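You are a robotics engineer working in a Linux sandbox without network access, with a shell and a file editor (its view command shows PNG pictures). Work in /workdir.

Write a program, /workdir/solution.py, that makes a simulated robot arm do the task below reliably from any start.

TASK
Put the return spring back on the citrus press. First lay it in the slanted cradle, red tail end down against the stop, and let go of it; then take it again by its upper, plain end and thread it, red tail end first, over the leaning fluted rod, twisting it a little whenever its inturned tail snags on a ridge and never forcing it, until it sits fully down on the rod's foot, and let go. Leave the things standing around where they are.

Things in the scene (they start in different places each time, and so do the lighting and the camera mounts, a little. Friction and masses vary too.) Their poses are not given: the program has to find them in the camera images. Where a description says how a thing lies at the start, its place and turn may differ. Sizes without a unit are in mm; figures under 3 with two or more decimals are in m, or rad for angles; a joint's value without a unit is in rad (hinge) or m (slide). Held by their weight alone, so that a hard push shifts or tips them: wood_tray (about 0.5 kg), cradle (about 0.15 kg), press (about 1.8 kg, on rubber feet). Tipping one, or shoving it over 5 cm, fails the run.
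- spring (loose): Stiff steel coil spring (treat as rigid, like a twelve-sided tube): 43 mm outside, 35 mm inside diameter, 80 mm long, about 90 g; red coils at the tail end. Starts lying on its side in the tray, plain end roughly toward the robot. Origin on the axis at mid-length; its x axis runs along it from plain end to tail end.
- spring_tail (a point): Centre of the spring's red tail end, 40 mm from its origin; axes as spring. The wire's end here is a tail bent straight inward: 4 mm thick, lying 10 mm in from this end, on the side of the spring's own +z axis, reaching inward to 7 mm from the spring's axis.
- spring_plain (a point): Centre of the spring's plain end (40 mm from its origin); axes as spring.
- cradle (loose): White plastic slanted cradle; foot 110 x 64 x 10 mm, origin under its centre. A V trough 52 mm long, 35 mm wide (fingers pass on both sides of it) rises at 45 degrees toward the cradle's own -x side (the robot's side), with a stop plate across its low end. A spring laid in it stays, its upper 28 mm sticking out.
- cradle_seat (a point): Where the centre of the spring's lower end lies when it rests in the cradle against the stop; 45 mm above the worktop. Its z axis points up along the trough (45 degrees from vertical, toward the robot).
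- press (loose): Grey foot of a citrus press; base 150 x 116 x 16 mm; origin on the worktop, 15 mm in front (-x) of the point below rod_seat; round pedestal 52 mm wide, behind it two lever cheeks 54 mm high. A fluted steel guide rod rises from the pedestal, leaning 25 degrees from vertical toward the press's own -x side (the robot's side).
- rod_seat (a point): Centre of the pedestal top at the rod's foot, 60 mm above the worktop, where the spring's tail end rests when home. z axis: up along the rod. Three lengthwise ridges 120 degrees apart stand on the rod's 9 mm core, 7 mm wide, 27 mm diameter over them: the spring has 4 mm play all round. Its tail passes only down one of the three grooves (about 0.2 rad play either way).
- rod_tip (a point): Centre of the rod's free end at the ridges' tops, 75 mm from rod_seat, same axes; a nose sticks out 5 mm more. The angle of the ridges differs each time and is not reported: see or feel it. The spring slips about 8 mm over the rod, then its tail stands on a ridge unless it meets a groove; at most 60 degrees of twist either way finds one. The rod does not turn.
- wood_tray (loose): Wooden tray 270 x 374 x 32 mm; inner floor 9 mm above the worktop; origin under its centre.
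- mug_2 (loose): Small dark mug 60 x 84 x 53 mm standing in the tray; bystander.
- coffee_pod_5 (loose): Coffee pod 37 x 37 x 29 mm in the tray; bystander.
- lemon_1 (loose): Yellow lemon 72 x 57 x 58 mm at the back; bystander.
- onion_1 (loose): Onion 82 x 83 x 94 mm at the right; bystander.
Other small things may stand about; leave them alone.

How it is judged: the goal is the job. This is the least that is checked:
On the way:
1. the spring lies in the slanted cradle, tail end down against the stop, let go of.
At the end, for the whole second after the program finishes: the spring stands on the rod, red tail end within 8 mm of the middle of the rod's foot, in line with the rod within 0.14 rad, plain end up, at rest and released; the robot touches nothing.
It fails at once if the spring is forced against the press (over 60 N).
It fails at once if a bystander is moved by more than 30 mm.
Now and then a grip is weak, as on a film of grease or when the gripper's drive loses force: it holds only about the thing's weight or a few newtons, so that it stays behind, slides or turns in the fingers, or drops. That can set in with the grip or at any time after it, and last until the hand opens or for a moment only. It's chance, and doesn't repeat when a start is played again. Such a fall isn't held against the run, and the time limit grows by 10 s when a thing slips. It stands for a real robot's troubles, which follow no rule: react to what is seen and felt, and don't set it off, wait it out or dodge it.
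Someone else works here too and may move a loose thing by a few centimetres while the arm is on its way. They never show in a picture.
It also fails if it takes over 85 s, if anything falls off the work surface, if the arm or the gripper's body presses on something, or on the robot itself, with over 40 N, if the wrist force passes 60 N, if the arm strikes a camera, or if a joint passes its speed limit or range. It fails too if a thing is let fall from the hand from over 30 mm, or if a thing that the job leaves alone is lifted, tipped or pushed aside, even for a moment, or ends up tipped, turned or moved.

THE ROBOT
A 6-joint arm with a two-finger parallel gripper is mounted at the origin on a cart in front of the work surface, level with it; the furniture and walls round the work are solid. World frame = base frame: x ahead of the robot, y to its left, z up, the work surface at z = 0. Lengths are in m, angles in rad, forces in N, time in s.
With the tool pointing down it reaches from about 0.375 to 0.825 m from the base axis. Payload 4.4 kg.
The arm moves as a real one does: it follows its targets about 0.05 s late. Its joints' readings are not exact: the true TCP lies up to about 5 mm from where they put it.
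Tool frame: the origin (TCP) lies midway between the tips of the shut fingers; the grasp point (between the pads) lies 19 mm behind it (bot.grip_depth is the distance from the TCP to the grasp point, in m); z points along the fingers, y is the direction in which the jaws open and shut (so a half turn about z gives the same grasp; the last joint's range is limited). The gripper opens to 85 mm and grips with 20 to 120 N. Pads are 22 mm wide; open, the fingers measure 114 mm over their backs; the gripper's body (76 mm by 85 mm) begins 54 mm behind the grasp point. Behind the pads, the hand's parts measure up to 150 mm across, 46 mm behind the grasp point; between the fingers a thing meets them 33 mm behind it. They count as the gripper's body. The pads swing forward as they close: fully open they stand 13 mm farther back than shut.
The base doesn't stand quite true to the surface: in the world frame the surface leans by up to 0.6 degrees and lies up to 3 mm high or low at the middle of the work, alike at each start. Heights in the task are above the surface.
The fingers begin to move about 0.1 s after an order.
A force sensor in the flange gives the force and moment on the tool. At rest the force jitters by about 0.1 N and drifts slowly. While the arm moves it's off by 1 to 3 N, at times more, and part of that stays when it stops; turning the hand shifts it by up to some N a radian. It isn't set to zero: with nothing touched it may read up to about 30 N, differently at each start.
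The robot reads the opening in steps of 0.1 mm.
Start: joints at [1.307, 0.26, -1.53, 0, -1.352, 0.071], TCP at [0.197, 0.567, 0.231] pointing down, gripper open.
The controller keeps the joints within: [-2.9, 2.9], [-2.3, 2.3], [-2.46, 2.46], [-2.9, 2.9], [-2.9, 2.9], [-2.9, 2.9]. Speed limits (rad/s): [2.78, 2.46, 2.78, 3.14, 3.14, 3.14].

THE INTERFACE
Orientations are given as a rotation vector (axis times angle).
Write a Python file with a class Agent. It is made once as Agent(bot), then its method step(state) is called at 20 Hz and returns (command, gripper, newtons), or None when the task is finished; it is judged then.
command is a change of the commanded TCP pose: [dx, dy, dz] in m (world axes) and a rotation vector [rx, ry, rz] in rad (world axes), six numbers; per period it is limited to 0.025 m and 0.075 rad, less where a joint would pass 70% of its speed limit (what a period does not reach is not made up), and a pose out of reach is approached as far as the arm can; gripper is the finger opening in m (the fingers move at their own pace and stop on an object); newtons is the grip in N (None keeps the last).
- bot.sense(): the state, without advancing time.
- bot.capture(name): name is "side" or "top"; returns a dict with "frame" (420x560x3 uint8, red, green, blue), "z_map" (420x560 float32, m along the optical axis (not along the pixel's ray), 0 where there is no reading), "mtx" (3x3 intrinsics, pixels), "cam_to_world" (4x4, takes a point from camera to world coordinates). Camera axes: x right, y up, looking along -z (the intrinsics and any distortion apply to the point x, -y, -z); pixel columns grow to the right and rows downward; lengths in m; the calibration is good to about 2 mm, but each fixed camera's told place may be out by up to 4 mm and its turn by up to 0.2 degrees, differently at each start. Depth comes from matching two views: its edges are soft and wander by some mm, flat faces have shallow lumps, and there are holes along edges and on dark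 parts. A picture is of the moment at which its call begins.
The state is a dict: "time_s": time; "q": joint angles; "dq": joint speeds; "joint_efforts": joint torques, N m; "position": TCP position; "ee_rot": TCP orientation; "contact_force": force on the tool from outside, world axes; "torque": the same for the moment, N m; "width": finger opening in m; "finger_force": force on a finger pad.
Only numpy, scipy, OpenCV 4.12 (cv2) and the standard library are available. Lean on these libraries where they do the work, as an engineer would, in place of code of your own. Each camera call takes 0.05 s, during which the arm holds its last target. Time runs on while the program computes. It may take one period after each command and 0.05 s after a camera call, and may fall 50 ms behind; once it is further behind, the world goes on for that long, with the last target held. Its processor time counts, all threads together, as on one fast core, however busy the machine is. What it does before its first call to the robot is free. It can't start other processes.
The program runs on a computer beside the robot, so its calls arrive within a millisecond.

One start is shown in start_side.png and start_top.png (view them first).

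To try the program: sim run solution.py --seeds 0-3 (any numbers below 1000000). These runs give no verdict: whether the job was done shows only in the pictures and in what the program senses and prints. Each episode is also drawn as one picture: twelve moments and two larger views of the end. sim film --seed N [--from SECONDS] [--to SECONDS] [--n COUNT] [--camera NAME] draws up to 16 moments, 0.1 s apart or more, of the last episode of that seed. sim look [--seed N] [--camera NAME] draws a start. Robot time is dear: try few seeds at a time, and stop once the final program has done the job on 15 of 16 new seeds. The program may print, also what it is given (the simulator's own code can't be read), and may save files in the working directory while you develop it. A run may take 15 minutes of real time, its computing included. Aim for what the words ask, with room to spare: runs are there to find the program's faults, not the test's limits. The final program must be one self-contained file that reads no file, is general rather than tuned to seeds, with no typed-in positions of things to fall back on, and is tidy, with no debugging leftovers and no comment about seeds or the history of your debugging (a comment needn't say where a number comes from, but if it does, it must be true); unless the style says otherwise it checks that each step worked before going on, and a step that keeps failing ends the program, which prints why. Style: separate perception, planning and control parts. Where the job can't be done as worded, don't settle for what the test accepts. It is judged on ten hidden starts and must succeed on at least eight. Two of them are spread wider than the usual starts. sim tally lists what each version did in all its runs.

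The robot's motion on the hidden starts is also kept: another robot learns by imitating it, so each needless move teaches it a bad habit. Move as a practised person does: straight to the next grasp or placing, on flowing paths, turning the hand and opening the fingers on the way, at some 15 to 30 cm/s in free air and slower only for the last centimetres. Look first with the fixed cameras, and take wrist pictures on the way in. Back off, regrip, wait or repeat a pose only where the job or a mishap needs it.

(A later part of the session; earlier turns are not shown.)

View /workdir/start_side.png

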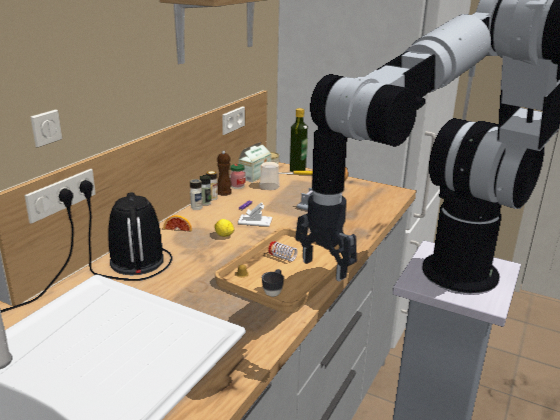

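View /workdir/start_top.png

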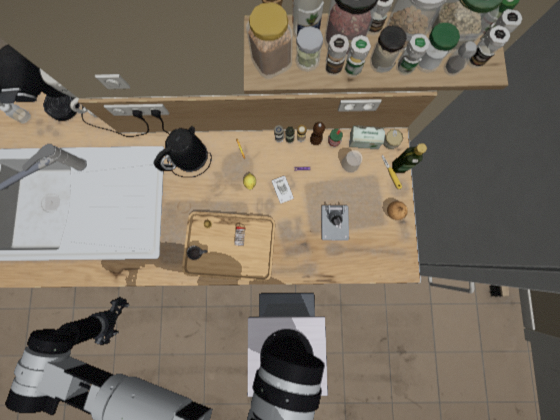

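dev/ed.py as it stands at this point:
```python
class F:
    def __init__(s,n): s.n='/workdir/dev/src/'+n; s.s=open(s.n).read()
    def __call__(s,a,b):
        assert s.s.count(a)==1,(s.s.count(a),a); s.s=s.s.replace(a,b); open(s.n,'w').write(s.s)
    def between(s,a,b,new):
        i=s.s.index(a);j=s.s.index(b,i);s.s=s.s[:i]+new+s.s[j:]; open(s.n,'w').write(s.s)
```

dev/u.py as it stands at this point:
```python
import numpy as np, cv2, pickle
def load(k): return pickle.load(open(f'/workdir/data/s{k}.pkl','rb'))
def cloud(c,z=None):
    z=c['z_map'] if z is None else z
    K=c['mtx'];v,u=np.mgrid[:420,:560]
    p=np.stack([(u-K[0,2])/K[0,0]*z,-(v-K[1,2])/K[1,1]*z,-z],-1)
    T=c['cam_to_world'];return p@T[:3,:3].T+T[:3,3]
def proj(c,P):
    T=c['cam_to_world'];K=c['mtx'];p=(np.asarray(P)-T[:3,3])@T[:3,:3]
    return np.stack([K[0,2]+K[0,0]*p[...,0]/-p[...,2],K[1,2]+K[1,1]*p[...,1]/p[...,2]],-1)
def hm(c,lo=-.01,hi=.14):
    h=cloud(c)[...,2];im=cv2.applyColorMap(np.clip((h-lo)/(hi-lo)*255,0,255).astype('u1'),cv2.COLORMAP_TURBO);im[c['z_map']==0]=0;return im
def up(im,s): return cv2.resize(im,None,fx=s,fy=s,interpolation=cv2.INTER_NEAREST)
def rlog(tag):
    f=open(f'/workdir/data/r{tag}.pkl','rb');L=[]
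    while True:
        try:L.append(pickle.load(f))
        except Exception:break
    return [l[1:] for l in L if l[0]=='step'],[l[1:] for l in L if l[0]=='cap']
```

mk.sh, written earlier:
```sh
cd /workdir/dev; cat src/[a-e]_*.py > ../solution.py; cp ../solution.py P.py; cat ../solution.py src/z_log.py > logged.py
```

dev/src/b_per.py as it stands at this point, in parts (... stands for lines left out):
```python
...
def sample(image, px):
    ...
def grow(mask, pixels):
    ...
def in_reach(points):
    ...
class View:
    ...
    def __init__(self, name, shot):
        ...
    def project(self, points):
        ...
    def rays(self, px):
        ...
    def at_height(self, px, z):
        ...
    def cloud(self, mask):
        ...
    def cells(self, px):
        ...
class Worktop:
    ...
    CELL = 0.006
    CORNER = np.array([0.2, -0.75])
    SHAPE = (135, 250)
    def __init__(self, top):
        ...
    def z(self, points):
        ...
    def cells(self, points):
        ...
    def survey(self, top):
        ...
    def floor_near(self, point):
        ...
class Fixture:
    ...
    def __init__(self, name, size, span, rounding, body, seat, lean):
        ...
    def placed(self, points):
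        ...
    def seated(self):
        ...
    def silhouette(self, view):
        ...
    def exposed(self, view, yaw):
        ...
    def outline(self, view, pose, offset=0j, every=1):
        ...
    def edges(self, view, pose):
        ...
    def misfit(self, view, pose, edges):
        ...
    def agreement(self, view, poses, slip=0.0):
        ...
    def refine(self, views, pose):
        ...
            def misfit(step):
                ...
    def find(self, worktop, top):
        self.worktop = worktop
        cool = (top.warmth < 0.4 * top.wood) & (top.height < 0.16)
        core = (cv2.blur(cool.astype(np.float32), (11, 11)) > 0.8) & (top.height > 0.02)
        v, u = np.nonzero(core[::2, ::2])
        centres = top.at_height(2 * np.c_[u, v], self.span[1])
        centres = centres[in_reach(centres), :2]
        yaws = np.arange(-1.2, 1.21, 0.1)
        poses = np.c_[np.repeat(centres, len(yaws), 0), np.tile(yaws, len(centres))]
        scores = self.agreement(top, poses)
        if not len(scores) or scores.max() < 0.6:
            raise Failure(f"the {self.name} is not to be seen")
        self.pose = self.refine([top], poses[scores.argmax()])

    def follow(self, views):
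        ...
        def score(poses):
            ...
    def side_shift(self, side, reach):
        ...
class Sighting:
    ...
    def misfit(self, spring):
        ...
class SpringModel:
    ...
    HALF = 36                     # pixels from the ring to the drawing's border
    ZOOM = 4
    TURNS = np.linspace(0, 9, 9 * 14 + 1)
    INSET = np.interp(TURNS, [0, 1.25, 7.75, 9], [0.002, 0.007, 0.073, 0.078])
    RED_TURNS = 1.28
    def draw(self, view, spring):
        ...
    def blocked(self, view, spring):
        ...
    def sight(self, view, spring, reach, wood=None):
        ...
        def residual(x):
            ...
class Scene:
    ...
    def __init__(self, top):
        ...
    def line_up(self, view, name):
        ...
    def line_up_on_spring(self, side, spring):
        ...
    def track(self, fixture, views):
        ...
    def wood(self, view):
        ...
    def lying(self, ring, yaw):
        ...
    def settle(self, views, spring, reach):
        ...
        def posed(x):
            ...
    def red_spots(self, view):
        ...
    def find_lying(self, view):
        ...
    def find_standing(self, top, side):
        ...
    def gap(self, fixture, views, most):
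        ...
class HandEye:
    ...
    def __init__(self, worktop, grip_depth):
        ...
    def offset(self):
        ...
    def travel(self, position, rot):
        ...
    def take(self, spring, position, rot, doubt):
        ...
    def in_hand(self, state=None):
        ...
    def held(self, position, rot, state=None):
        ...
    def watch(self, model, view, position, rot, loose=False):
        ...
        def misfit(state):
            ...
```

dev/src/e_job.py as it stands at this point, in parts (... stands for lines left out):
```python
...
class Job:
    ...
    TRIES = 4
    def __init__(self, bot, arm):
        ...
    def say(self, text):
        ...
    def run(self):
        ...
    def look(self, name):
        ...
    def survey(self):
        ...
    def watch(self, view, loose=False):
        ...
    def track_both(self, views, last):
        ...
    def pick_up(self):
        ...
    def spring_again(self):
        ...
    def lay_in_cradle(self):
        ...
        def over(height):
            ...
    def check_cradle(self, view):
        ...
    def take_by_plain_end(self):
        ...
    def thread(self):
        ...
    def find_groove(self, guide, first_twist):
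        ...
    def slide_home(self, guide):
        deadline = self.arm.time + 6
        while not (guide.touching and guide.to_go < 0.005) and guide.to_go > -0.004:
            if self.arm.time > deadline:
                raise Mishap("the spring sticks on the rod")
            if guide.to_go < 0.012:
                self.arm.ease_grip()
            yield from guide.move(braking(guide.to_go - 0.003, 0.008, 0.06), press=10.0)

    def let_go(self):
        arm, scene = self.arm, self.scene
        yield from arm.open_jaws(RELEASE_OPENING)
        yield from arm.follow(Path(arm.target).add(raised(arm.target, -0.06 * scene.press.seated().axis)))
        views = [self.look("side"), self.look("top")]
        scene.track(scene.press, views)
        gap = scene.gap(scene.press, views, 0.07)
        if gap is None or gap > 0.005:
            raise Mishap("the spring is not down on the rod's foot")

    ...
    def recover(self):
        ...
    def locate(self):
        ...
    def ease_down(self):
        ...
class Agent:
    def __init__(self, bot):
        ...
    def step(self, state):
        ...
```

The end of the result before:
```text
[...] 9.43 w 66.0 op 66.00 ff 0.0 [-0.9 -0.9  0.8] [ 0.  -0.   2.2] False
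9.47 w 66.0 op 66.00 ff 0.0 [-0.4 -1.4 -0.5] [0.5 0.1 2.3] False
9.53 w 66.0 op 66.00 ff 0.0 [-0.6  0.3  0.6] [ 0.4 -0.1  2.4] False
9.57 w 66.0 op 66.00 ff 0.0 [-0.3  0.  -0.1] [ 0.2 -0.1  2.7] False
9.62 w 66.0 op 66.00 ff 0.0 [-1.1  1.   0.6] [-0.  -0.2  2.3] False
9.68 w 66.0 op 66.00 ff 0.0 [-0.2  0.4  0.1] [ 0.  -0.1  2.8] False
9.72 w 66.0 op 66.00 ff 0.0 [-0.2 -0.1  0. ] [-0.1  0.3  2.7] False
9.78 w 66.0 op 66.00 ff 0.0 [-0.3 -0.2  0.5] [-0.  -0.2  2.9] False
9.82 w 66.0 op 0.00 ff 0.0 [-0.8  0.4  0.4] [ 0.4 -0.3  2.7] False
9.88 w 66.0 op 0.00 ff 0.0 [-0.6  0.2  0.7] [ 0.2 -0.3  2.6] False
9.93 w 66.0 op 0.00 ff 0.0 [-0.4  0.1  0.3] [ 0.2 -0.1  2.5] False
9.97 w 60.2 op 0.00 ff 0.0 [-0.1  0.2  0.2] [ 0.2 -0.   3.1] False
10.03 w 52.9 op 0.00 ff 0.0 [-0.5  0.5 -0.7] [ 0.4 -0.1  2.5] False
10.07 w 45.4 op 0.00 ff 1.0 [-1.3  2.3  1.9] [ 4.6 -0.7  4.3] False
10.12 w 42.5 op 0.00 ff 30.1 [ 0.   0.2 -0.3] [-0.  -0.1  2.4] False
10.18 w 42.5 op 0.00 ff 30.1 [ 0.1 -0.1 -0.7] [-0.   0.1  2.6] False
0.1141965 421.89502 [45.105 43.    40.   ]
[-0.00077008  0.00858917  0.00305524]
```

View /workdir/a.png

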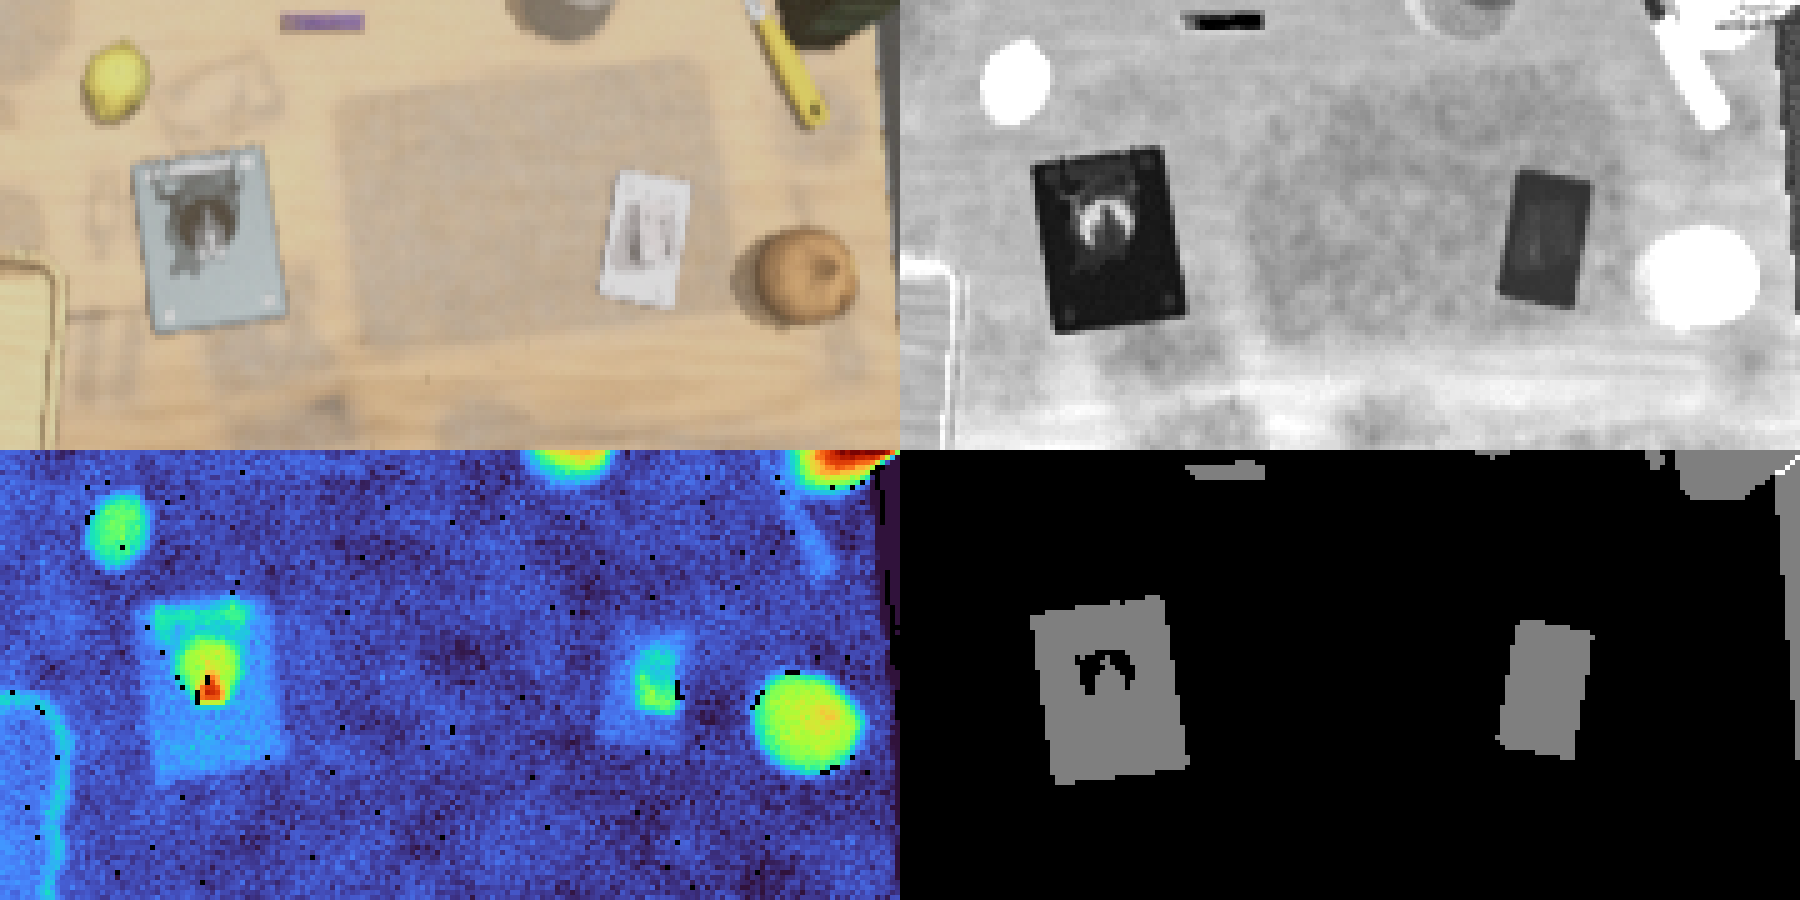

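```bash
cd /workdir/dev; cat > e21.py <<'E'
from ed import F
f=F('b_per.py')
f("(11, 11)) > 0.8) & (top.height > 0.02)","(15, 15)) > 0.5) & grow(cv2.medianBlur(top.height, 3) > 0.02, 2)")
f=F('e_job.py')
f("guide.touching and guide.to_go < 0.005) and","guide.touching and guide.to_go < 0.008) and")
f("if guide.to_go < 0.012:","if guide.to_go < 0.026:")
f("braking(guide.to_go - 0.003, 0.008, 0.06)","braking(guide.to_go - 0.005, 0.009, 0.06)")
f("if gap is None or gap > 0.005:","if gap is None or gap > 0.005:")
E
python3 e21.py; cd ..; sh dev/mk.sh; cat dev/mk.sh
cat > dev/src/z_look.py <<'E'

_run=Job.run
def run(s):
    s.survey()
    sc=s.scene;top=s.look('top');side=s.look('side')
    print('wood %.3f lit %d'%(top.wood,top.lit),[(f.name,f.pose,round(f.agreement(top,f.pose),2),round(f.edges(top,f.pose)[0].mean(),2)) for f in (sc.cradle,sc.press)],'match',round(sc.find_lying(top)[1],2))
    s.track_both([top,side],sc.cradle);print({k:x.round(1).tolist() for k,x in sc.shifts.items()})
    g=s.plan.first_grasp(s.spring);p=s.plan.grasp_pose(s.spring,g);s.eye.take(s.spring,p[:3],rot_of(p),.002);s.plan.laying()
    sp=sc.cradle.seated();g=s.plan.end_grasp(sp);p=s.plan.grasp_pose(sp,g);s.eye.take(sp,p[:3],rot_of(p),.002);print('twist',s.plan.first_twist())
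    return
    yield
Job.run=run
E
cat dev/logged.py dev/src/z_look.py > dev/lookonly.py; sim run dev/lookonly.py --seeds 15-34 | grep -v -e peaks -e printed: -e drawn
```

```text
cd /workdir/dev; cat src/[a-e]_*.py > ../solution.py; cp ../solution.py P.py; cat ../solution.py src/z_log.py > logged.py
seed 15: ran (1.67 s, 0.17 s of it while the program computed)
    LOG 018470
    wood 0.112 lit 421 [('cradle', array([ 0.586, -0.347, -0.211]), np.float64(1.0), np.float64(1.0)), ('press', array([0.587, 0.022, 0.137]), np.float64(1.0), np.float64(1.0))] match 0.79
    {'spring': [0.9, 1.9], 'press': [0.9, 1.2]}
       grasp [0.502 0.333 0.036] [ 0.921  0.389 -0.   ] 0.042 70 0.075
       grasp [ 0.615 -0.354  0.045] [ 0.691 -0.143 -0.709] 0.065 12 0.066
    twist 0.8
seed 16: ran (1.64 s, 0.14 s of it while the program computed)
    LOG 050310
    wood 0.112 lit 494 [('cradle', array([ 0.51 , -0.361, -0.155]), np.float64(1.0), np.float64(1.0)), ('press', array([ 0.549, -0.108, -0.064]), np.float64(1.0), np.float64(1.0))] match 0.75
    {'spring': [-1.0, -0.4]}
       grasp [0.523 0.163 0.033] [ 0.999 -0.053 -0.   ] 0.042 70 0.075
       grasp [ 0.539 -0.366  0.046] [ 0.702 -0.107 -0.704] 0.065 12 0.066
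    twist 0.8
seed 17: ran (1.69 s, 0.19 s of it while the program computed)
    LOG 112125
    wood 0.149 lit 351 [('cradle', array([ 0.561,  0.005, -0.226]), np.float64(1.0), np.float64(1.0)), ('press', array([ 0.457, -0.174, -0.033]), np.float64(1.0), np.float64(1.0))] match 0.78
    {'spring': [0.4, -2.3], 'cradle': [0.6, -2.1]}
       grasp [0.525 0.307 0.032] [ 0.997  0.08  -0.   ] 0.042 70 0.075
       grasp [ 0.59  -0.002  0.045] [ 0.691 -0.154 -0.707] 0.065 15 0.066
    twist -0.8
seed 18: ran (1.66 s, 0.16 s of it while the program computed)
    LOG 048082
    wood 0.129 lit 424 [('cradle', array([ 0.668, -0.116,  0.095]), np.float64(1.0), np.float64(1.0)), ('press', array([ 0.605, -0.35 , -0.346]), np.float64(1.0), np.float64(1.0))] match 0.86
    {'spring': [0.8, -1.8], 'cradle': [0.5, -1.8]}
       grasp [0.611 0.295 0.025] [ 0.963  0.271 -0.   ] 0.042 70 0.075
       grasp [ 0.698 -0.114  0.036] [ 0.707  0.074 -0.703] 0.065 12 0.066
    twist 0.8
seed 19: ran (1.67 s, 0.17 s of it while the program computed)
    LOG 037485
    wood 0.124 lit 378 [('cradle', array([ 0.528, -0.008, -0.346]), np.float64(1.0), np.float64(1.0)), ('press', array([ 0.672, -0.189, -0.267]), np.float64(1.0), np.float64(1.0))] match 0.89
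    {'spring': [-0.4, -1.2], 'press': [-0.7, -1.1]}
       grasp [0.594 0.223 0.031] [ 0.77  -0.638  0.   ] 0.042 65 0.075
       grasp [ 0.556 -0.019  0.043] [ 0.669 -0.234 -0.706] 0.065 22 0.066
    twist 0.8
seed 20: ran (1.67 s, 0.17 s of it while the program computed)
    LOG 096126
    wood 0.138 lit 352 [('cradle', array([ 0.594, -0.219, -0.284]), np.float64(1.0), np.float64(1.0)), ('press', array([ 0.534, -0.069, -0.253]), np.float64(1.0), np.float64(1.0))] match 0.85
    {'spring': [-2.2, -0.9]}
       grasp [0.549 0.201 0.032] [ 0.917  0.399 -0.   ] 0.042 70 0.075
       grasp [ 0.623 -0.227  0.046] [ 0.681 -0.195 -0.706] 0.065 15 0.066
    twist 0.8
seed 21: ran (1.66 s, 0.16 s of it while the program computed)
    LOG 057183
    wood 0.124 lit 401 [('cradle', array([ 0.614, -0.113,  0.219]), np.float64(1.0), np.float64(1.0)), ('press', array([ 0.517, -0.347, -0.256]), np.float64(1.0), np.float64(1.0))] match 0.82
    {'spring': [3.2, 2.0], 'cradle': [2.6, 1.8]}
       grasp [0.554 0.231 0.036] [ 0.943 -0.333  0.   ] 0.042 65 0.058
       grasp [ 0.643 -0.107  0.049] [ 0.694  0.159 -0.702] 0.065 12 0.066
    twist 0.8
seed 22: ran (1.67 s, 0.17 s of it while the program computed)
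    LOG 036526
    wood 0.118 lit 488 [('cradle', array([ 0.544, -0.374,  0.289]), np.float64(1.0), np.float64(1.0)), ('press', array([ 0.522, -0.043,  0.002]), np.float64(1.0), np.float64(1.0))] match 0.74
    {'spring': [-0.2, 2.6]}
       grasp [0.542 0.266 0.041] [ 0.948  0.318 -0.   ] 0.042 70 0.075
       grasp [ 0.572 -0.366  0.052] [ 0.68   0.205 -0.704] 0.065 12 0.066
    twist 0.8
seed 23: ran (1.67 s, 0.17 s of it while the program computed)
    LOG 116532
    wood 0.141 lit 375 [('cradle', array([ 0.508, -0.297,  0.28 ]), np.float64(1.0), np.float64(1.0)), ('press', array([ 0.573, -0.104,  0.182]), np.float64(1.0), np.float64(1.0))] match 0.88
    {'spring': [0.1, 1.4]}
       grasp [0.553 0.27  0.034] [0.852 0.524 0.   ] 0.042 70 0.075
       grasp [ 0.537 -0.289  0.045] [ 0.684  0.199 -0.702] 0.065 12 0.066
    twist 0.8
seed 24: ran (1.62 s, 0.12 s of it while the program computed)
    LOG 014918
    wood 0.099 lit 491 [('cradle', array([ 0.526, -0.31 , -0.225]), np.float64(1.0), np.float64(1.0)), ('press', array([ 0.465, -0.114, -0.09 ]), np.float64(1.0), np.float64(1.0))] match 0.82
    {'spring': [0.9, -5.5]}
       grasp [0.575 0.288 0.027] [ 0.97  -0.245 -0.   ] 0.042 65 0.075
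       grasp [ 0.555 -0.317  0.037] [ 0.692 -0.152 -0.706] 0.065 12 0.066
    twist -0.8
seed 25: ran (1.65 s, 0.15 s of it while the program computed)
    LOG 009025
    wood 0.128 lit 356 [('cradle', array([ 0.492, -0.289, -0.056]), np.float64(1.0), np.float64(1.0)), ('press', array([ 0.591, -0.113,  0.038]), np.float64(1.0), np.float64(1.0))] match 0.87
    {'spring': [-1.1, 0.8]}
       grasp [0.607 0.196 0.034] [1.    0.004 0.   ] 0.042 70 0.075
       grasp [ 0.522 -0.291  0.046] [ 0.707 -0.036 -0.706] 0.065 12 0.066
    twist 0.8
seed 26: ran (1.65 s, 0.15 s of it while the program computed)
    LOG 048542
    wood 0.120 lit 409 [('cradle', array([ 0.557, -0.068,  0.275]), np.float64(1.0), np.float64(1.0)), ('press', array([ 0.583, -0.189,  0.302]), np.float64(1.0), np.float64(1.0))] match 0.86
    {'spring': [-0.8, 0.4], 'cradle': [-0.6, -0.1]}
       grasp [0.525 0.265 0.033] [ 0.962 -0.272 -0.   ] 0.042 65 0.075
       grasp [ 0.586 -0.06   0.045] [ 0.68   0.198 -0.706] 0.065 12 0.066
    twist 0.8
seed 27: ran (1.63 s, 0.13 s of it while the program computed)
    LOG 025052
    wood 0.124 lit 436 [('cradle', array([ 0.561, -0.02 , -0.032]), np.float64(1.0), np.float64(1.0)), ('press', array([ 0.477, -0.156, -0.106]), np.float64(1.0), np.float64(1.0))] match 0.88
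    {'spring': [1.6, 2.5], 'cradle': [2.2, 2.6]}
       grasp [0.516 0.263 0.035] [ 0.947 -0.321  0.   ] 0.042 65 0.075
       grasp [ 0.591 -0.021  0.049] [ 0.707 -0.021 -0.706] 0.065 18 0.066
    twist -0.8
seed 28: ran (1.72 s, 0.22 s of it while the program computed)
    LOG 080910
    wood 0.110 lit 466 [('cradle', array([0.579, 0.038, 0.078]), np.float64(1.0), np.float64(1.0)), ('press', array([ 0.564, -0.248,  0.184]), np.float64(1.0), np.float64(1.0))] match 0.8
    {'spring': [-0.5, 0.8], 'cradle': [0.4, 0.3]}
       grasp [0.482 0.301 0.032] [ 0.718 -0.696 -0.   ] 0.042 65 0.075
       grasp [0.608 0.04  0.045] [ 0.707  0.061 -0.704] 0.065 18 0.066
    twist 0.8
seed 29: ran (1.65 s, 0.15 s of it while the program computed)
    LOG 064487
    wood 0.129 lit 434 [('cradle', array([0.586, 0.005, 0.108]), np.float64(1.0), np.float64(1.0)), ('press', array([ 0.518, -0.24 , -0.267]), np.float64(1.0), np.float64(1.0))] match 0.85
    {'spring': [-1.8, 1.4], 'cradle': [-0.9, 0.8]}
       grasp [0.545 0.364 0.031] [ 0.949  0.315 -0.   ] 0.042 70 0.075
       grasp [0.616 0.008 0.043] [ 0.702  0.082 -0.708] 0.065 15 0.066
    twist 0.8
seed 30: ran (1.62 s, 0.12 s of it while the program computed)
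    LOG 021202
    wood 0.127 lit 373 [('cradle', array([ 0.571, -0.328,  0.273]), np.float64(1.0), np.float64(1.0)), ('press', array([ 0.5  , -0.04 ,  0.326]), np.float64(1.0), np.float64(1.0))] match 0.91
    {'spring': [-3.8, -0.4]}
       grasp [0.477 0.323 0.031] [ 0.944 -0.329 -0.   ] 0.042 75 0.075
       grasp [ 0.6   -0.32   0.041] [ 0.68   0.194 -0.707] 0.065 12 0.066
    twist -0.8
seed 31: ran (1.63 s, 0.13 s of it while the program computed)
    LOG 092797
    wood 0.116 lit 476 [('cradle', array([ 0.488, -0.083,  0.238]), np.float64(1.0), np.float64(1.0)), ('press', array([ 0.587, -0.376,  0.066]), np.float64(1.0), np.float64(1.0))] match 0.81
    {'spring': [3.5, 0.5]}
       grasp [0.55  0.142 0.035] [ 0.929 -0.369 -0.   ] 0.042 82 0.075
       grasp [ 0.516 -0.076  0.048] [ 0.691  0.174 -0.702] 0.065 15 0.066
    twist 0.8
seed 32: ran (1.67 s, 0.17 s of it while the program computed)
    LOG 037915
    wood 0.098 lit 478 [('cradle', array([0.607, 0.003, 0.278]), np.float64(1.0), np.float64(1.0)), ('press', array([ 0.486, -0.244,  0.115]), np.float64(1.0), np.float64(1.0))] match 0.73
    {'spring': [0.2, 1.4], 'cradle': [0.4, 1.0]}
       grasp [0.454 0.291 0.036] [ 0.934  0.357 -0.   ] 0.042 75 0.075
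       grasp [0.636 0.01  0.049] [ 0.679  0.201 -0.706] 0.065 12 0.066
    twist 0.8
seed 33: ran (1.74 s, 0.24 s of it while the program computed)
    LOG 006225
    wood 0.107 lit 472 [('cradle', array([ 0.442, -0.295, -0.046]), np.float64(1.0), np.float64(1.0)), ('press', array([ 0.632, -0.155, -0.144]), np.float64(1.0), np.float64(1.0))] match 0.84
    {'spring': [1.5, 1.7], 'press': [0.6, 1.7], 'cradle': [0.4, 1.8]}
       grasp [0.586 0.172 0.033] [ 0.979 -0.202 -0.   ] 0.042 65 0.075
       grasp [ 0.471 -0.296  0.046] [ 0.708 -0.029 -0.706] 0.065 12 0.066
    twist 0.8
seed 34: ran (1.62 s, 0.12 s of it while the program computed)
    LOG 132863
    wood 0.133 lit 385 [('cradle', array([ 0.583, -0.256,  0.031]), np.float64(1.0), np.float64(1.0)), ('press', array([ 0.518, -0.07 , -0.087]), np.float64(1.0), np.float64(1.0))] match 0.78
    {'spring': [0.9, 0.1], 'cradle': [1.1, 0.1]}
       grasp [0.615 0.192 0.032] [ 0.938 -0.348 -0.   ] 0.042 65 0.075
       grasp [ 0.613 -0.256  0.046] [ 0.71   0.023 -0.704] 0.065 12 0.066
    twist 0.8
20 run
```

```bash
cd /workdir/dev; cat > t22.py <<'E'
from u import *
from P import *
import sys
ims=[]
for tag in '050310 096126 036526 116532 014918 009025 021202 092797 112125 037485'.split():
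    log,caps=rlog(tag);top=View('top',caps[0][2]);c=caps[1][2];side=View('side',c);sc=Scene(top);sp=sc.find_lying(top)[0];sc.line_up_on_spring(side,sp)
    for f in (sc.cradle,sc.press):
        side.shift=sc.shifts['spring'];sh=f.side_shift(side,2)
        if sh is not None: side.shift=sh
        fo,px,n=f.edges(side,f.pose);o=f.outline(side,f.pose);ex=f.exposed(side,f.pose[2])
        print(tag,f.name,round(side.wood,3),sh,fo.sum(),ex.sum(),len(fo),np.linalg.eigvalsh(n.T@n).round(1))
        u,v=np.rint(o.mean(0)).astype(int);Z=6;im=up(c['frame'][v-25:v+20,u-33:u+33,::-1].copy(),Z)
        for p,k,e in zip(o,fo,ex):
            if e: cv2.circle(im,tuple(((p-[u-33,v-25]+.5)*Z).astype(int).tolist()),1,(0,255,0) if k else (0,0,255),-1)
        ims.append(im)
cv2.imwrite('../a.png',np.vstack([np.hstack(ims[i:i+4]) for i in range(0,20,4)]))
E
python3 t22.py
```

View /workdir/a.png

```text
050310 cradle 0.153 None 11 50 76 [1.8 9.2]
050310 press 0.153 None 26 74 120 [ 1.8 24.2]
096126 cradle 0.155 None 8 49 76 [1.1 6.9]
096126 press 0.155 None 26 75 120 [ 1.6 24.4]
036526 cradle 0.17 None 19 56 76 [ 5.9 13.1]
036526 press 0.17 None 21 74 120 [ 1.9 19.1]
116532 cradle 0.179 None 12 56 76 [3. 9.]
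116532 press 0.179 None 26 73 120 [ 2.3 23.7]
014918 cradle 0.138 None 0 49 76 [0. 0.]
014918 press 0.138 None 9 74 120 [1.6 7.4]
009025 cradle 0.171 None 18 51 76 [ 2.9 15.1]
009025 press 0.171 None 38 74 120 [ 1.9 36.1]
021202 cradle 0.156 None 0 55 76 [0. 0.]
021202 press 0.156 None 11 72 120 [2.8 8.2]
092797 cradle 0.15 None 0 55 76 [0. 0.]
092797 press 0.15 None 8 73 120 [1.5 6.5]
112125 cradle 0.188 [ 0.64302638 -2.1022244 ] 32 49 76 [ 3.7 28.3]
112125 press 0.188 [-0.24307384 -1.78164387] 36 74 120 [ 6.9 29.1]
037485 cradle 0.147 None 22 48 76 [ 2. 20.]
037485 press 0.147 [-0.69660016 -1.06583412] 76 76 120 [10.7 65.3]
```

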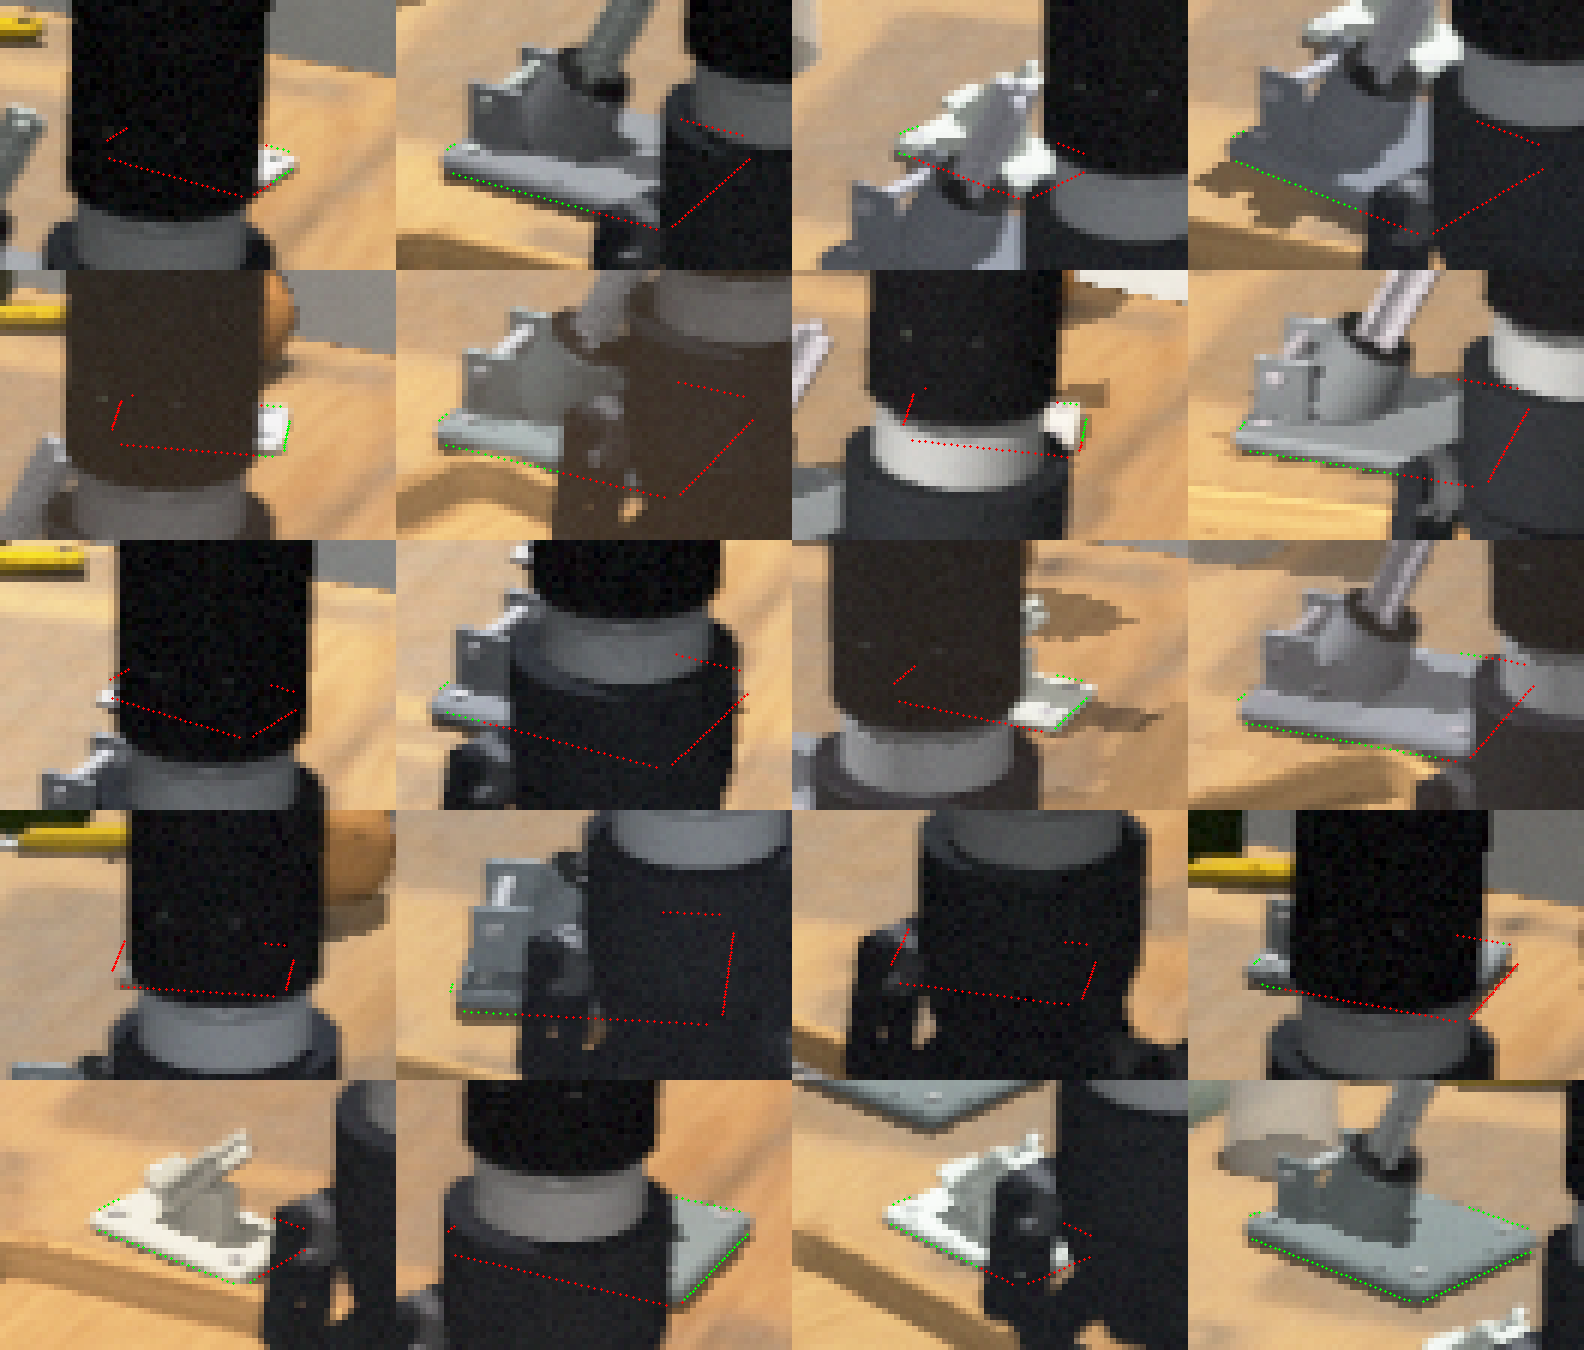

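```bash
cd /workdir; cat > dev/src/z_inj.py <<'E'

# fault injection: slacken the fingers at (step, delay, seconds)
PLAN={'018470':('lay_in_cradle',0.0,1.0),'050310':('thread',0.0,0.9),'112125':('lay_in_cradle',1.9,0.5),'048082':('thread',1.2,0.5),
      '037485':('slide_home',0.0,0.5),'096126':('find_groove',1.0,0.5),'057183':('lay_in_cradle',0.7,0.5),'036526':('thread',0.6,0.5),
      '116532':('find_groove',2.2,0.5),'014918':('lay_in_cradle',2.6,0.5)}
T0={}
for _n in('lay_in_cradle','thread','find_groove','slide_home'):
    def _mk(f,n):
        def g(s,*a):
            T0.setdefault(n,s.arm.time);return (yield from f(s,*a))
        g.__name__=n;return g
    setattr(Job,_n,_mk(getattr(Job,_n),_n))
_B=Agent
class Agent(_B):
    def step(s,st):
        r=super().step(st);n,d,l=PLAN[s.b.tag]
        if r and n in T0 and d<=st['time_s']-T0[n]<d+l+.2 and s.arm.gripping:
            if 'said' not in T0: T0['said']=print('   INJECT %.1f'%st['time_s'],st['position'])
            return r[0],0.0445,r[2]
        return r
E
echo 'cat logged.py src/z_inj.py > inject.py' >> dev/mk.sh; sh dev/mk.sh; sim run dev/inject.py --seeds 15-18 | grep -v -e printed: 
```

```text
seed 15: ran (33.73 s, 0.23 s of it while the program computed)
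  peaks (forces smoothed over 0.04 s; joint_speed as a share of its limit): {'wrist_N': 20.19, 'joint_speed': 0.53}
    LOG 018470
       grasp [0.502 0.333 0.036] [ 0.921  0.389 -0.   ] 0.042 70 0.075
       watch top (array([ 1.6, -0.9]), 0.7) 0.0 [-2.7  6.4  2.6 -0.4 -0.3  0. ]
       INJECT 3.7 [0.469 0.32  0.023]
      5.1 s: the spring has slipped out of the fingers
       gap press None None [587.1  22.  137.4] {'spring': [0.9, 1.9], 'cradle': [0.9, 0.3], 'press': [0.8, 1.1]}
       gap cradle None None [ 585.8 -347.4 -211.7] {'spring': [0.9, 1.9], 'cradle': [0.9, 0.3], 'press': [0.8, 1.1]}
       gap cradle None None [ 585.8 -347.4 -211.7] {'spring': [0.9, 1.9], 'cradle': [0.9, 0.3], 'press': [0.8, 1.1]}
       gap press None None [587.1  22.  138.1] {'spring': [0.9, 1.9], 'cradle': [0.9, 0.3], 'press': [0.8, 1.1]}
       gap cradle None None [ 585.9 -347.4 -211.4] {'spring': [0.9, 1.9], 'cradle': [0.9, 0.3], 'press': [0.8, 1.1]}
       gap cradle None None [ 585.9 -347.4 -211.4] {'spring': [0.9, 1.9], 'cradle': [0.9, 0.3], 'press': [0.8, 1.1]}
       grasp [0.496 0.348 0.036] [ 0.929  0.369 -0.003] 0.042 70 0.075
       watch top (array([ 0.1, -0.3]), 0.75) 0.0 [-2.8  6.9  2.6 -0.7 -0.3 -0.1]
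       watch side (array([ 0.7, -1.2]), 0.78) 0.0 [-3.5  7.5 -1.4  2.1 -1.1 -0.6]
       15.3 touch to_go 1.7 push 4.3 aside [0. 0.]
       gap cradle 0.2 [0.1 0.1] [ 585.8 -347.5 -211.7] {'spring': [0.9, 1.9], 'cradle': [0.9, 0.3], 'press': [0.8, 1.1]}
       grasp [ 0.615 -0.354  0.045] [ 0.691 -0.142 -0.709] 0.065 12 0.066
     17.2 s: the spring lies in the cradle
       watch top (array([-0.2,  0.2]), 0.85) 0.0 [-3.8  7.  -1.4  0.7  0.2  1. ]
       watch side (array([0.1, 0.1]), 0.74) 0.0 [-3.7  7.1 -1.4  0.8  0.1  1.5]
       watch side (array([-0.5,  1.2]), 0.72) 0.0 [-3.3  5.7 -0.3  0.1 -1.7  2.1]
       watch top None None [-3.3  5.7 -0.3  0.1 -1.7  2.1]
       22.6 touch to_go 65.4 push 4.1 aside [0. 0.]
       23.0 touch to_go 65.5 push 3.7 aside [0. 0.]
       23.5 touch to_go 65.6 push 2.6 aside [0. 0.]
       24.2 touch to_go 65.5 push 7.7 aside [0. 0.]
       25.1 touch to_go 65.6 push 5.2 aside [0. 0.]
       25.6 touch to_go 65.6 push 4.2 aside [0. 0.]
       26.0 touch to_go 65.6 push 3.0 aside [0. 0.]
       26.5 touch to_go 65.6 push 3.0 aside [0. 0.]
       26.8 touch to_go 65.5 push 3.3 aside [0. 0.]
       26.9 touch to_go 65.5 push 3.2 aside [0. 0.]
       27.0 touch to_go 65.5 push 2.5 aside [0. 0.]
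       27.6 touch to_go 65.3 push 2.6 aside [0.3 0.4]
       27.8 touch to_go 65.2 push 3.0 aside [0.6 0.6]
       watch side (array([-0.9,  0.8]), 0.71) 0.00358497963100165 [-4.4  5.3 -0.5 -0.6 -5.2  2. ]
     28.9 s: the spring has slipped 4 mm in the fingers
       watch side (array([0.1, 0. ]), 0.72) 0.00014748569581921368 [-4.2  5.3 -0.4 -0.6 -5.   2. ]
       31.3 touch to_go 2.3 push 8.1 aside [ 1.9 -0.1]
       gap press 0.6 [-0.2  0.1] [586.7  22.1 136.7] {'spring': [0.9, 1.9], 'cradle': [0.9, 0.3], 'press': [0.8, 1.1]}
     32.3 s: the spring sits on the rod's foot
seed 16: ran (29.97 s, 0.17 s of it while the program computed)
  peaks (forces smoothed over 0.04 s; joint_speed as a share of its limit): {'wrist_N': 16.92, 'joint_speed': 0.48}; upsets: ['cradle was moved 20 mm at 6.7 s']
    LOG 050310
       grasp [0.523 0.163 0.033] [ 0.999 -0.053 -0.   ] 0.042 70 0.075
       watch top (array([-0. , -0.2]), 0.66) 0.0 [-0.  -0.1  2.6 -0.5 -0.1 -0.1]
      8.0 s: the cradle has been moved
       watch side (array([ 0.4, -0.5]), 0.76) 0.0 [-0.7  0.6  0.9  1.3 -0.7 -0.2]
       watch side (array([0.4, 0.1]), 0.76) 0.0 [-0.3  0.8  0.5  1.3 -1.1 -0.1]
       9.8 touch to_go 1.4 push 10.2 aside [0. 0.]
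       gap cradle -0.6 [0.3 0.1] [ 528.8 -365.9 -168.2] {'spring': [-1.0, -0.4], 'press': [-1.2, -0.1]}
       grasp [ 0.558 -0.371  0.047] [ 0.7   -0.116 -0.704] 0.065 12 0.066
     11.6 s: the spring lies in the cradle
       watch top (array([-0. ,  0.3]), 0.82) 0.0 [-0.2  0.8  0.5  0.5  0.2  1.2]
       watch side (array([-0.2, -0.1]), 0.68) 0.0 [-0.3  0.6  0.4  0.3  0.2  0.6]
       INJECT 12.0 [ 0.523 -0.368  0.077]
     13.3 s: the spring has slipped out of the fingers
       gap press None None [ 548.6 -107.8  -62.3] {'spring': [-1.0, -0.4], 'press': [-1.3, -0.2], 'cradle': [-1.2, -0.3]}
       gap cradle -0.0 [-0.2 -0.3] [ 528.9 -367.8 -141.3] {'spring': [-1.0, -0.4], 'press': [-1.3, -0.2], 'cradle': [-1.2, -0.3]}
       gap press None None [ 548.6 -107.7  -62.3] {'spring': [-1.0, -0.4], 'press': [-1.3, -0.1], 'cradle': [-1.2, -0.3]}
       gap cradle 0.1 [-0.2 -0.3] [ 529.1 -367.8 -140. ] {'spring': [-1.0, -0.4], 'press': [-1.3, -0.1], 'cradle': [-1.2, -0.3]}
       grasp [ 0.559 -0.372  0.047] [ 0.703 -0.097 -0.704] 0.065 12 0.066
     16.4 s: the spring lies in the cradle
       watch top (array([-0.2, -0. ]), 0.86) 0.0 [-0.4  0.2  0.3  0.1 -0.2  0.1]
       watch side (array([-0.2, -0.3]), 0.64) 0.0 [-0.4  0.1  0.2 -0.5  0.1 -1.5]
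       watch side (array([-0.7, -0. ]), 0.58) 0.0 [-3.1 -0.2  0.1  1.1  0.6 -1.5]
       watch top None None [-3.1 -0.2  0.1  1.1  0.6 -1.5]
       21.3 touch to_go 65.9 push 2.8 aside [0. 0.]
       21.6 touch to_go 65.9 push 3.1 aside [0. 0.]
       22.2 touch to_go 65.9 push 4.2 aside [0. 0.]
       22.9 touch to_go 65.8 push 6.1 aside [0. 0.]
       23.9 touch to_go 65.7 push 5.1 aside [0. 0.]
       24.4 touch to_go 65.6 push 3.1 aside [0. 0.]
       watch side (array([-0.6,  0.4]), 0.73) 0.0016647293773926761 [-3.6 -0.5  0.4  0.2 -0.8 -1.8]
       27.6 touch to_go 0.8 push 10.0 aside [ 0.1 -0.7]
       gap press -0.2 [-0.4 -0.3] [ 548.5 -107.6  -64.1] {'spring': [-1.0, -0.4], 'press': [-1.3, -0.2], 'cradle': [-1.2, -0.3]}
     28.6 s: the spring sits on the rod's foot
seed 17: ran (23.19 s, 0.19 s of it while the program computed)
  peaks (forces smoothed over 0.04 s; joint_speed as a share of its limit): {'wrist_N': 39.06, 'joint_speed': 0.48}
    LOG 112125
       grasp [0.525 0.307 0.032] [ 0.997  0.08  -0.   ] 0.042 70 0.075
       watch top (array([1. , 0.1]), 0.77) 0.0 [-0.3  3.7  0.3  0.5  0.   0.3]
       watch side (array([-0.3, -1.6]), 0.8) 0.0 [-4.5  4.3 -1.2  4.7  2.  -0.7]
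       INJECT 5.7 [0.556 0.012 0.101]
      6.6 s: the spring is being forced
       watch side (array([-0.3, -2.3]), 0.8) 0.0 [-8.   4.7 -3.3  8.5  2.8 -1.1]
       8.9 touch to_go 4.0 push 28.4 aside [0. 0.]
       gap cradle 0.6 [-0.   0.1] [ 561.3    4.8 -224.7] {'spring': [0.4, -2.3], 'press': [-0.0, -1.9]}
       grasp [ 0.59  -0.002  0.045] [ 0.691 -0.154 -0.707] 0.065 15 0.066
     10.7 s: the spring lies in the cradle
       watch top (array([-0. , -0.3]), 0.72) 0.0 [-8.1  4.5 -3.3 -0.5 -0.3 -1.4]
       watch side (array([-0.2,  0.7]), 0.75) 0.0 [-8.4  4.  -3.4  0.3 -1.5  0.6]
       watch side (array([-0.1,  1.1]), 0.83) 0.0 [-5.8  3.4 -1.7 -2.3 -2.4  0.8]
       watch top (array([-0.3, -0.2]), 0.87) 0.0 [-5.8  3.  -1.6 -2.6 -2.2  0.6]
       15.2 touch to_go 68.2 push 6.6 aside [0. 0.]
       15.8 touch to_go 68.2 push 5.6 aside [0. 0.]
       16.1 touch to_go 68.2 push 4.2 aside [0. 0.]
       16.9 touch to_go 68.1 push 2.8 aside [0. 0.]
       17.5 touch to_go 67.4 push 3.1 aside [0. 0.]
       watch side (array([ 0. , -0.5]), 0.73) 0.0016146402007318158 [-6.2  3.  -1.7 -2.3 -0.6  0.5]
       20.8 touch to_go -0.3 push 12.3 aside [-0.5  0. ]
       gap press 0.7 [-0.7 -0.2] [ 457.3 -173.9  -29.8] {'spring': [0.4, -2.3], 'press': [-0.1, -1.9]}
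     21.8 s: the spring sits on the rod's foot
seed 18: ran (15.42 s, 0.37 s of it while the program computed)
  peaks (forces smoothed over 0.04 s; joint_speed as a share of its limit): {'wrist_N': 13.07, 'joint_speed': 0.55}; upsets: ['cradle was moved 35 mm at 5.9 s']
    LOG 048082
       grasp [0.611 0.295 0.025] [ 0.963  0.271 -0.   ] 0.042 70 0.075
       watch top (array([ 2.8, -1.2]), 0.74) 0.0 [-3.3 11.5 -8.4 -0.9 -0.4 -0.1]
      6.8 s: the cradle has been moved
       watch side (array([0.7, 0.3]), 0.84) 0.0 [-1.  12.3 -9.5 -1.9 -2.5  0.3]
       watch side (array([-0.1, -0.1]), 0.88) 0.0 [-1.3 12.2 -9.5 -1.8 -2.3  0.3]
       8.3 touch to_go 4.0 push 15.3 aside [0. 0.]
       gap cradle 0.1 [0.3 0.4] [ 695.2 -103.   156.8] {'spring': [0.8, -1.8], 'press': [0.1, -1.8], 'cradle': [0.3, -1.8]}
       grasp [ 0.725 -0.099  0.036] [ 0.702  0.117 -0.703] 0.065 12 0.066
     10.2 s: the spring lies in the cradle
       watch top (array([-1. ,  0.2]), 0.82) 0.0 [ -1.7   8.9 -10.3   1.4  -0.2   0.5]
       watch side (array([-0.1, -0.1]), 0.7) 0.0 [ -1.7   8.9 -10.3   1.3  -0.2   0.2]
       INJECT 11.8 [ 0.636 -0.2    0.149]
     12.6 s: the spring has slipped out of the fingers
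       gap press None None [ 605.4 -349.9 -346.7] {'spring': [0.8, -1.8], 'press': [0.2, -1.7], 'cradle': [0.3, -1.8]}
       gap cradle None None [ 697.2 -107.9  168.5] {'spring': [0.8, -1.8], 'press': [0.2, -1.7], 'cradle': [0.3, -1.8]}
       gap cradle None None [ 697.2 -107.9  168.5] {'spring': [0.8, -1.8], 'press': [0.2, -1.7], 'cradle': [0.3, -1.8]}
       gap press None None [ 605.4 -349.9 -346.7] {'spring': [0.8, -1.8], 'press': [0.2, -1.7], 'cradle': [0.4, -1.8]}
       gap cradle None None [ 697.3 -107.9  169.1] {'spring': [0.8, -1.8], 'press': [0.2, -1.7], 'cradle': [0.4, -1.8]}
       gap cradle None None [ 697.3 -107.9  169.1] {'spring': [0.8, -1.8], 'press': [0.2, -1.7], 'cradle': [0.4, -1.8]}
       gap press None None [ 605.4 -349.9 -346.7] {'spring': [0.8, -1.8], 'press': [0.2, -1.7], 'cradle': [0.4, -1.8]}
       gap cradle None None [ 697.2 -107.9  170.3] {'spring': [0.8, -1.8], 'press': [0.2, -1.7], 'cradle': [0.4, -1.8]}
       gap cradle None None [ 697.2 -107.9  170.3] {'spring': [0.8, -1.8], 'press': [0.2, -1.7], 'cradle': [0.4, -1.8]}
    Stopped: there is no room to grasp the spring where it lies
seed 15 drawn, picture: /workdir/pics/film_53_15.png
seed 16 drawn, picture: /workdir/pics/film_53_16.png
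seed 17 drawn, picture: /workdir/pics/film_53_17.png
seed 18 drawn, picture: /workdir/pics/film_53_18.png
4 run
```

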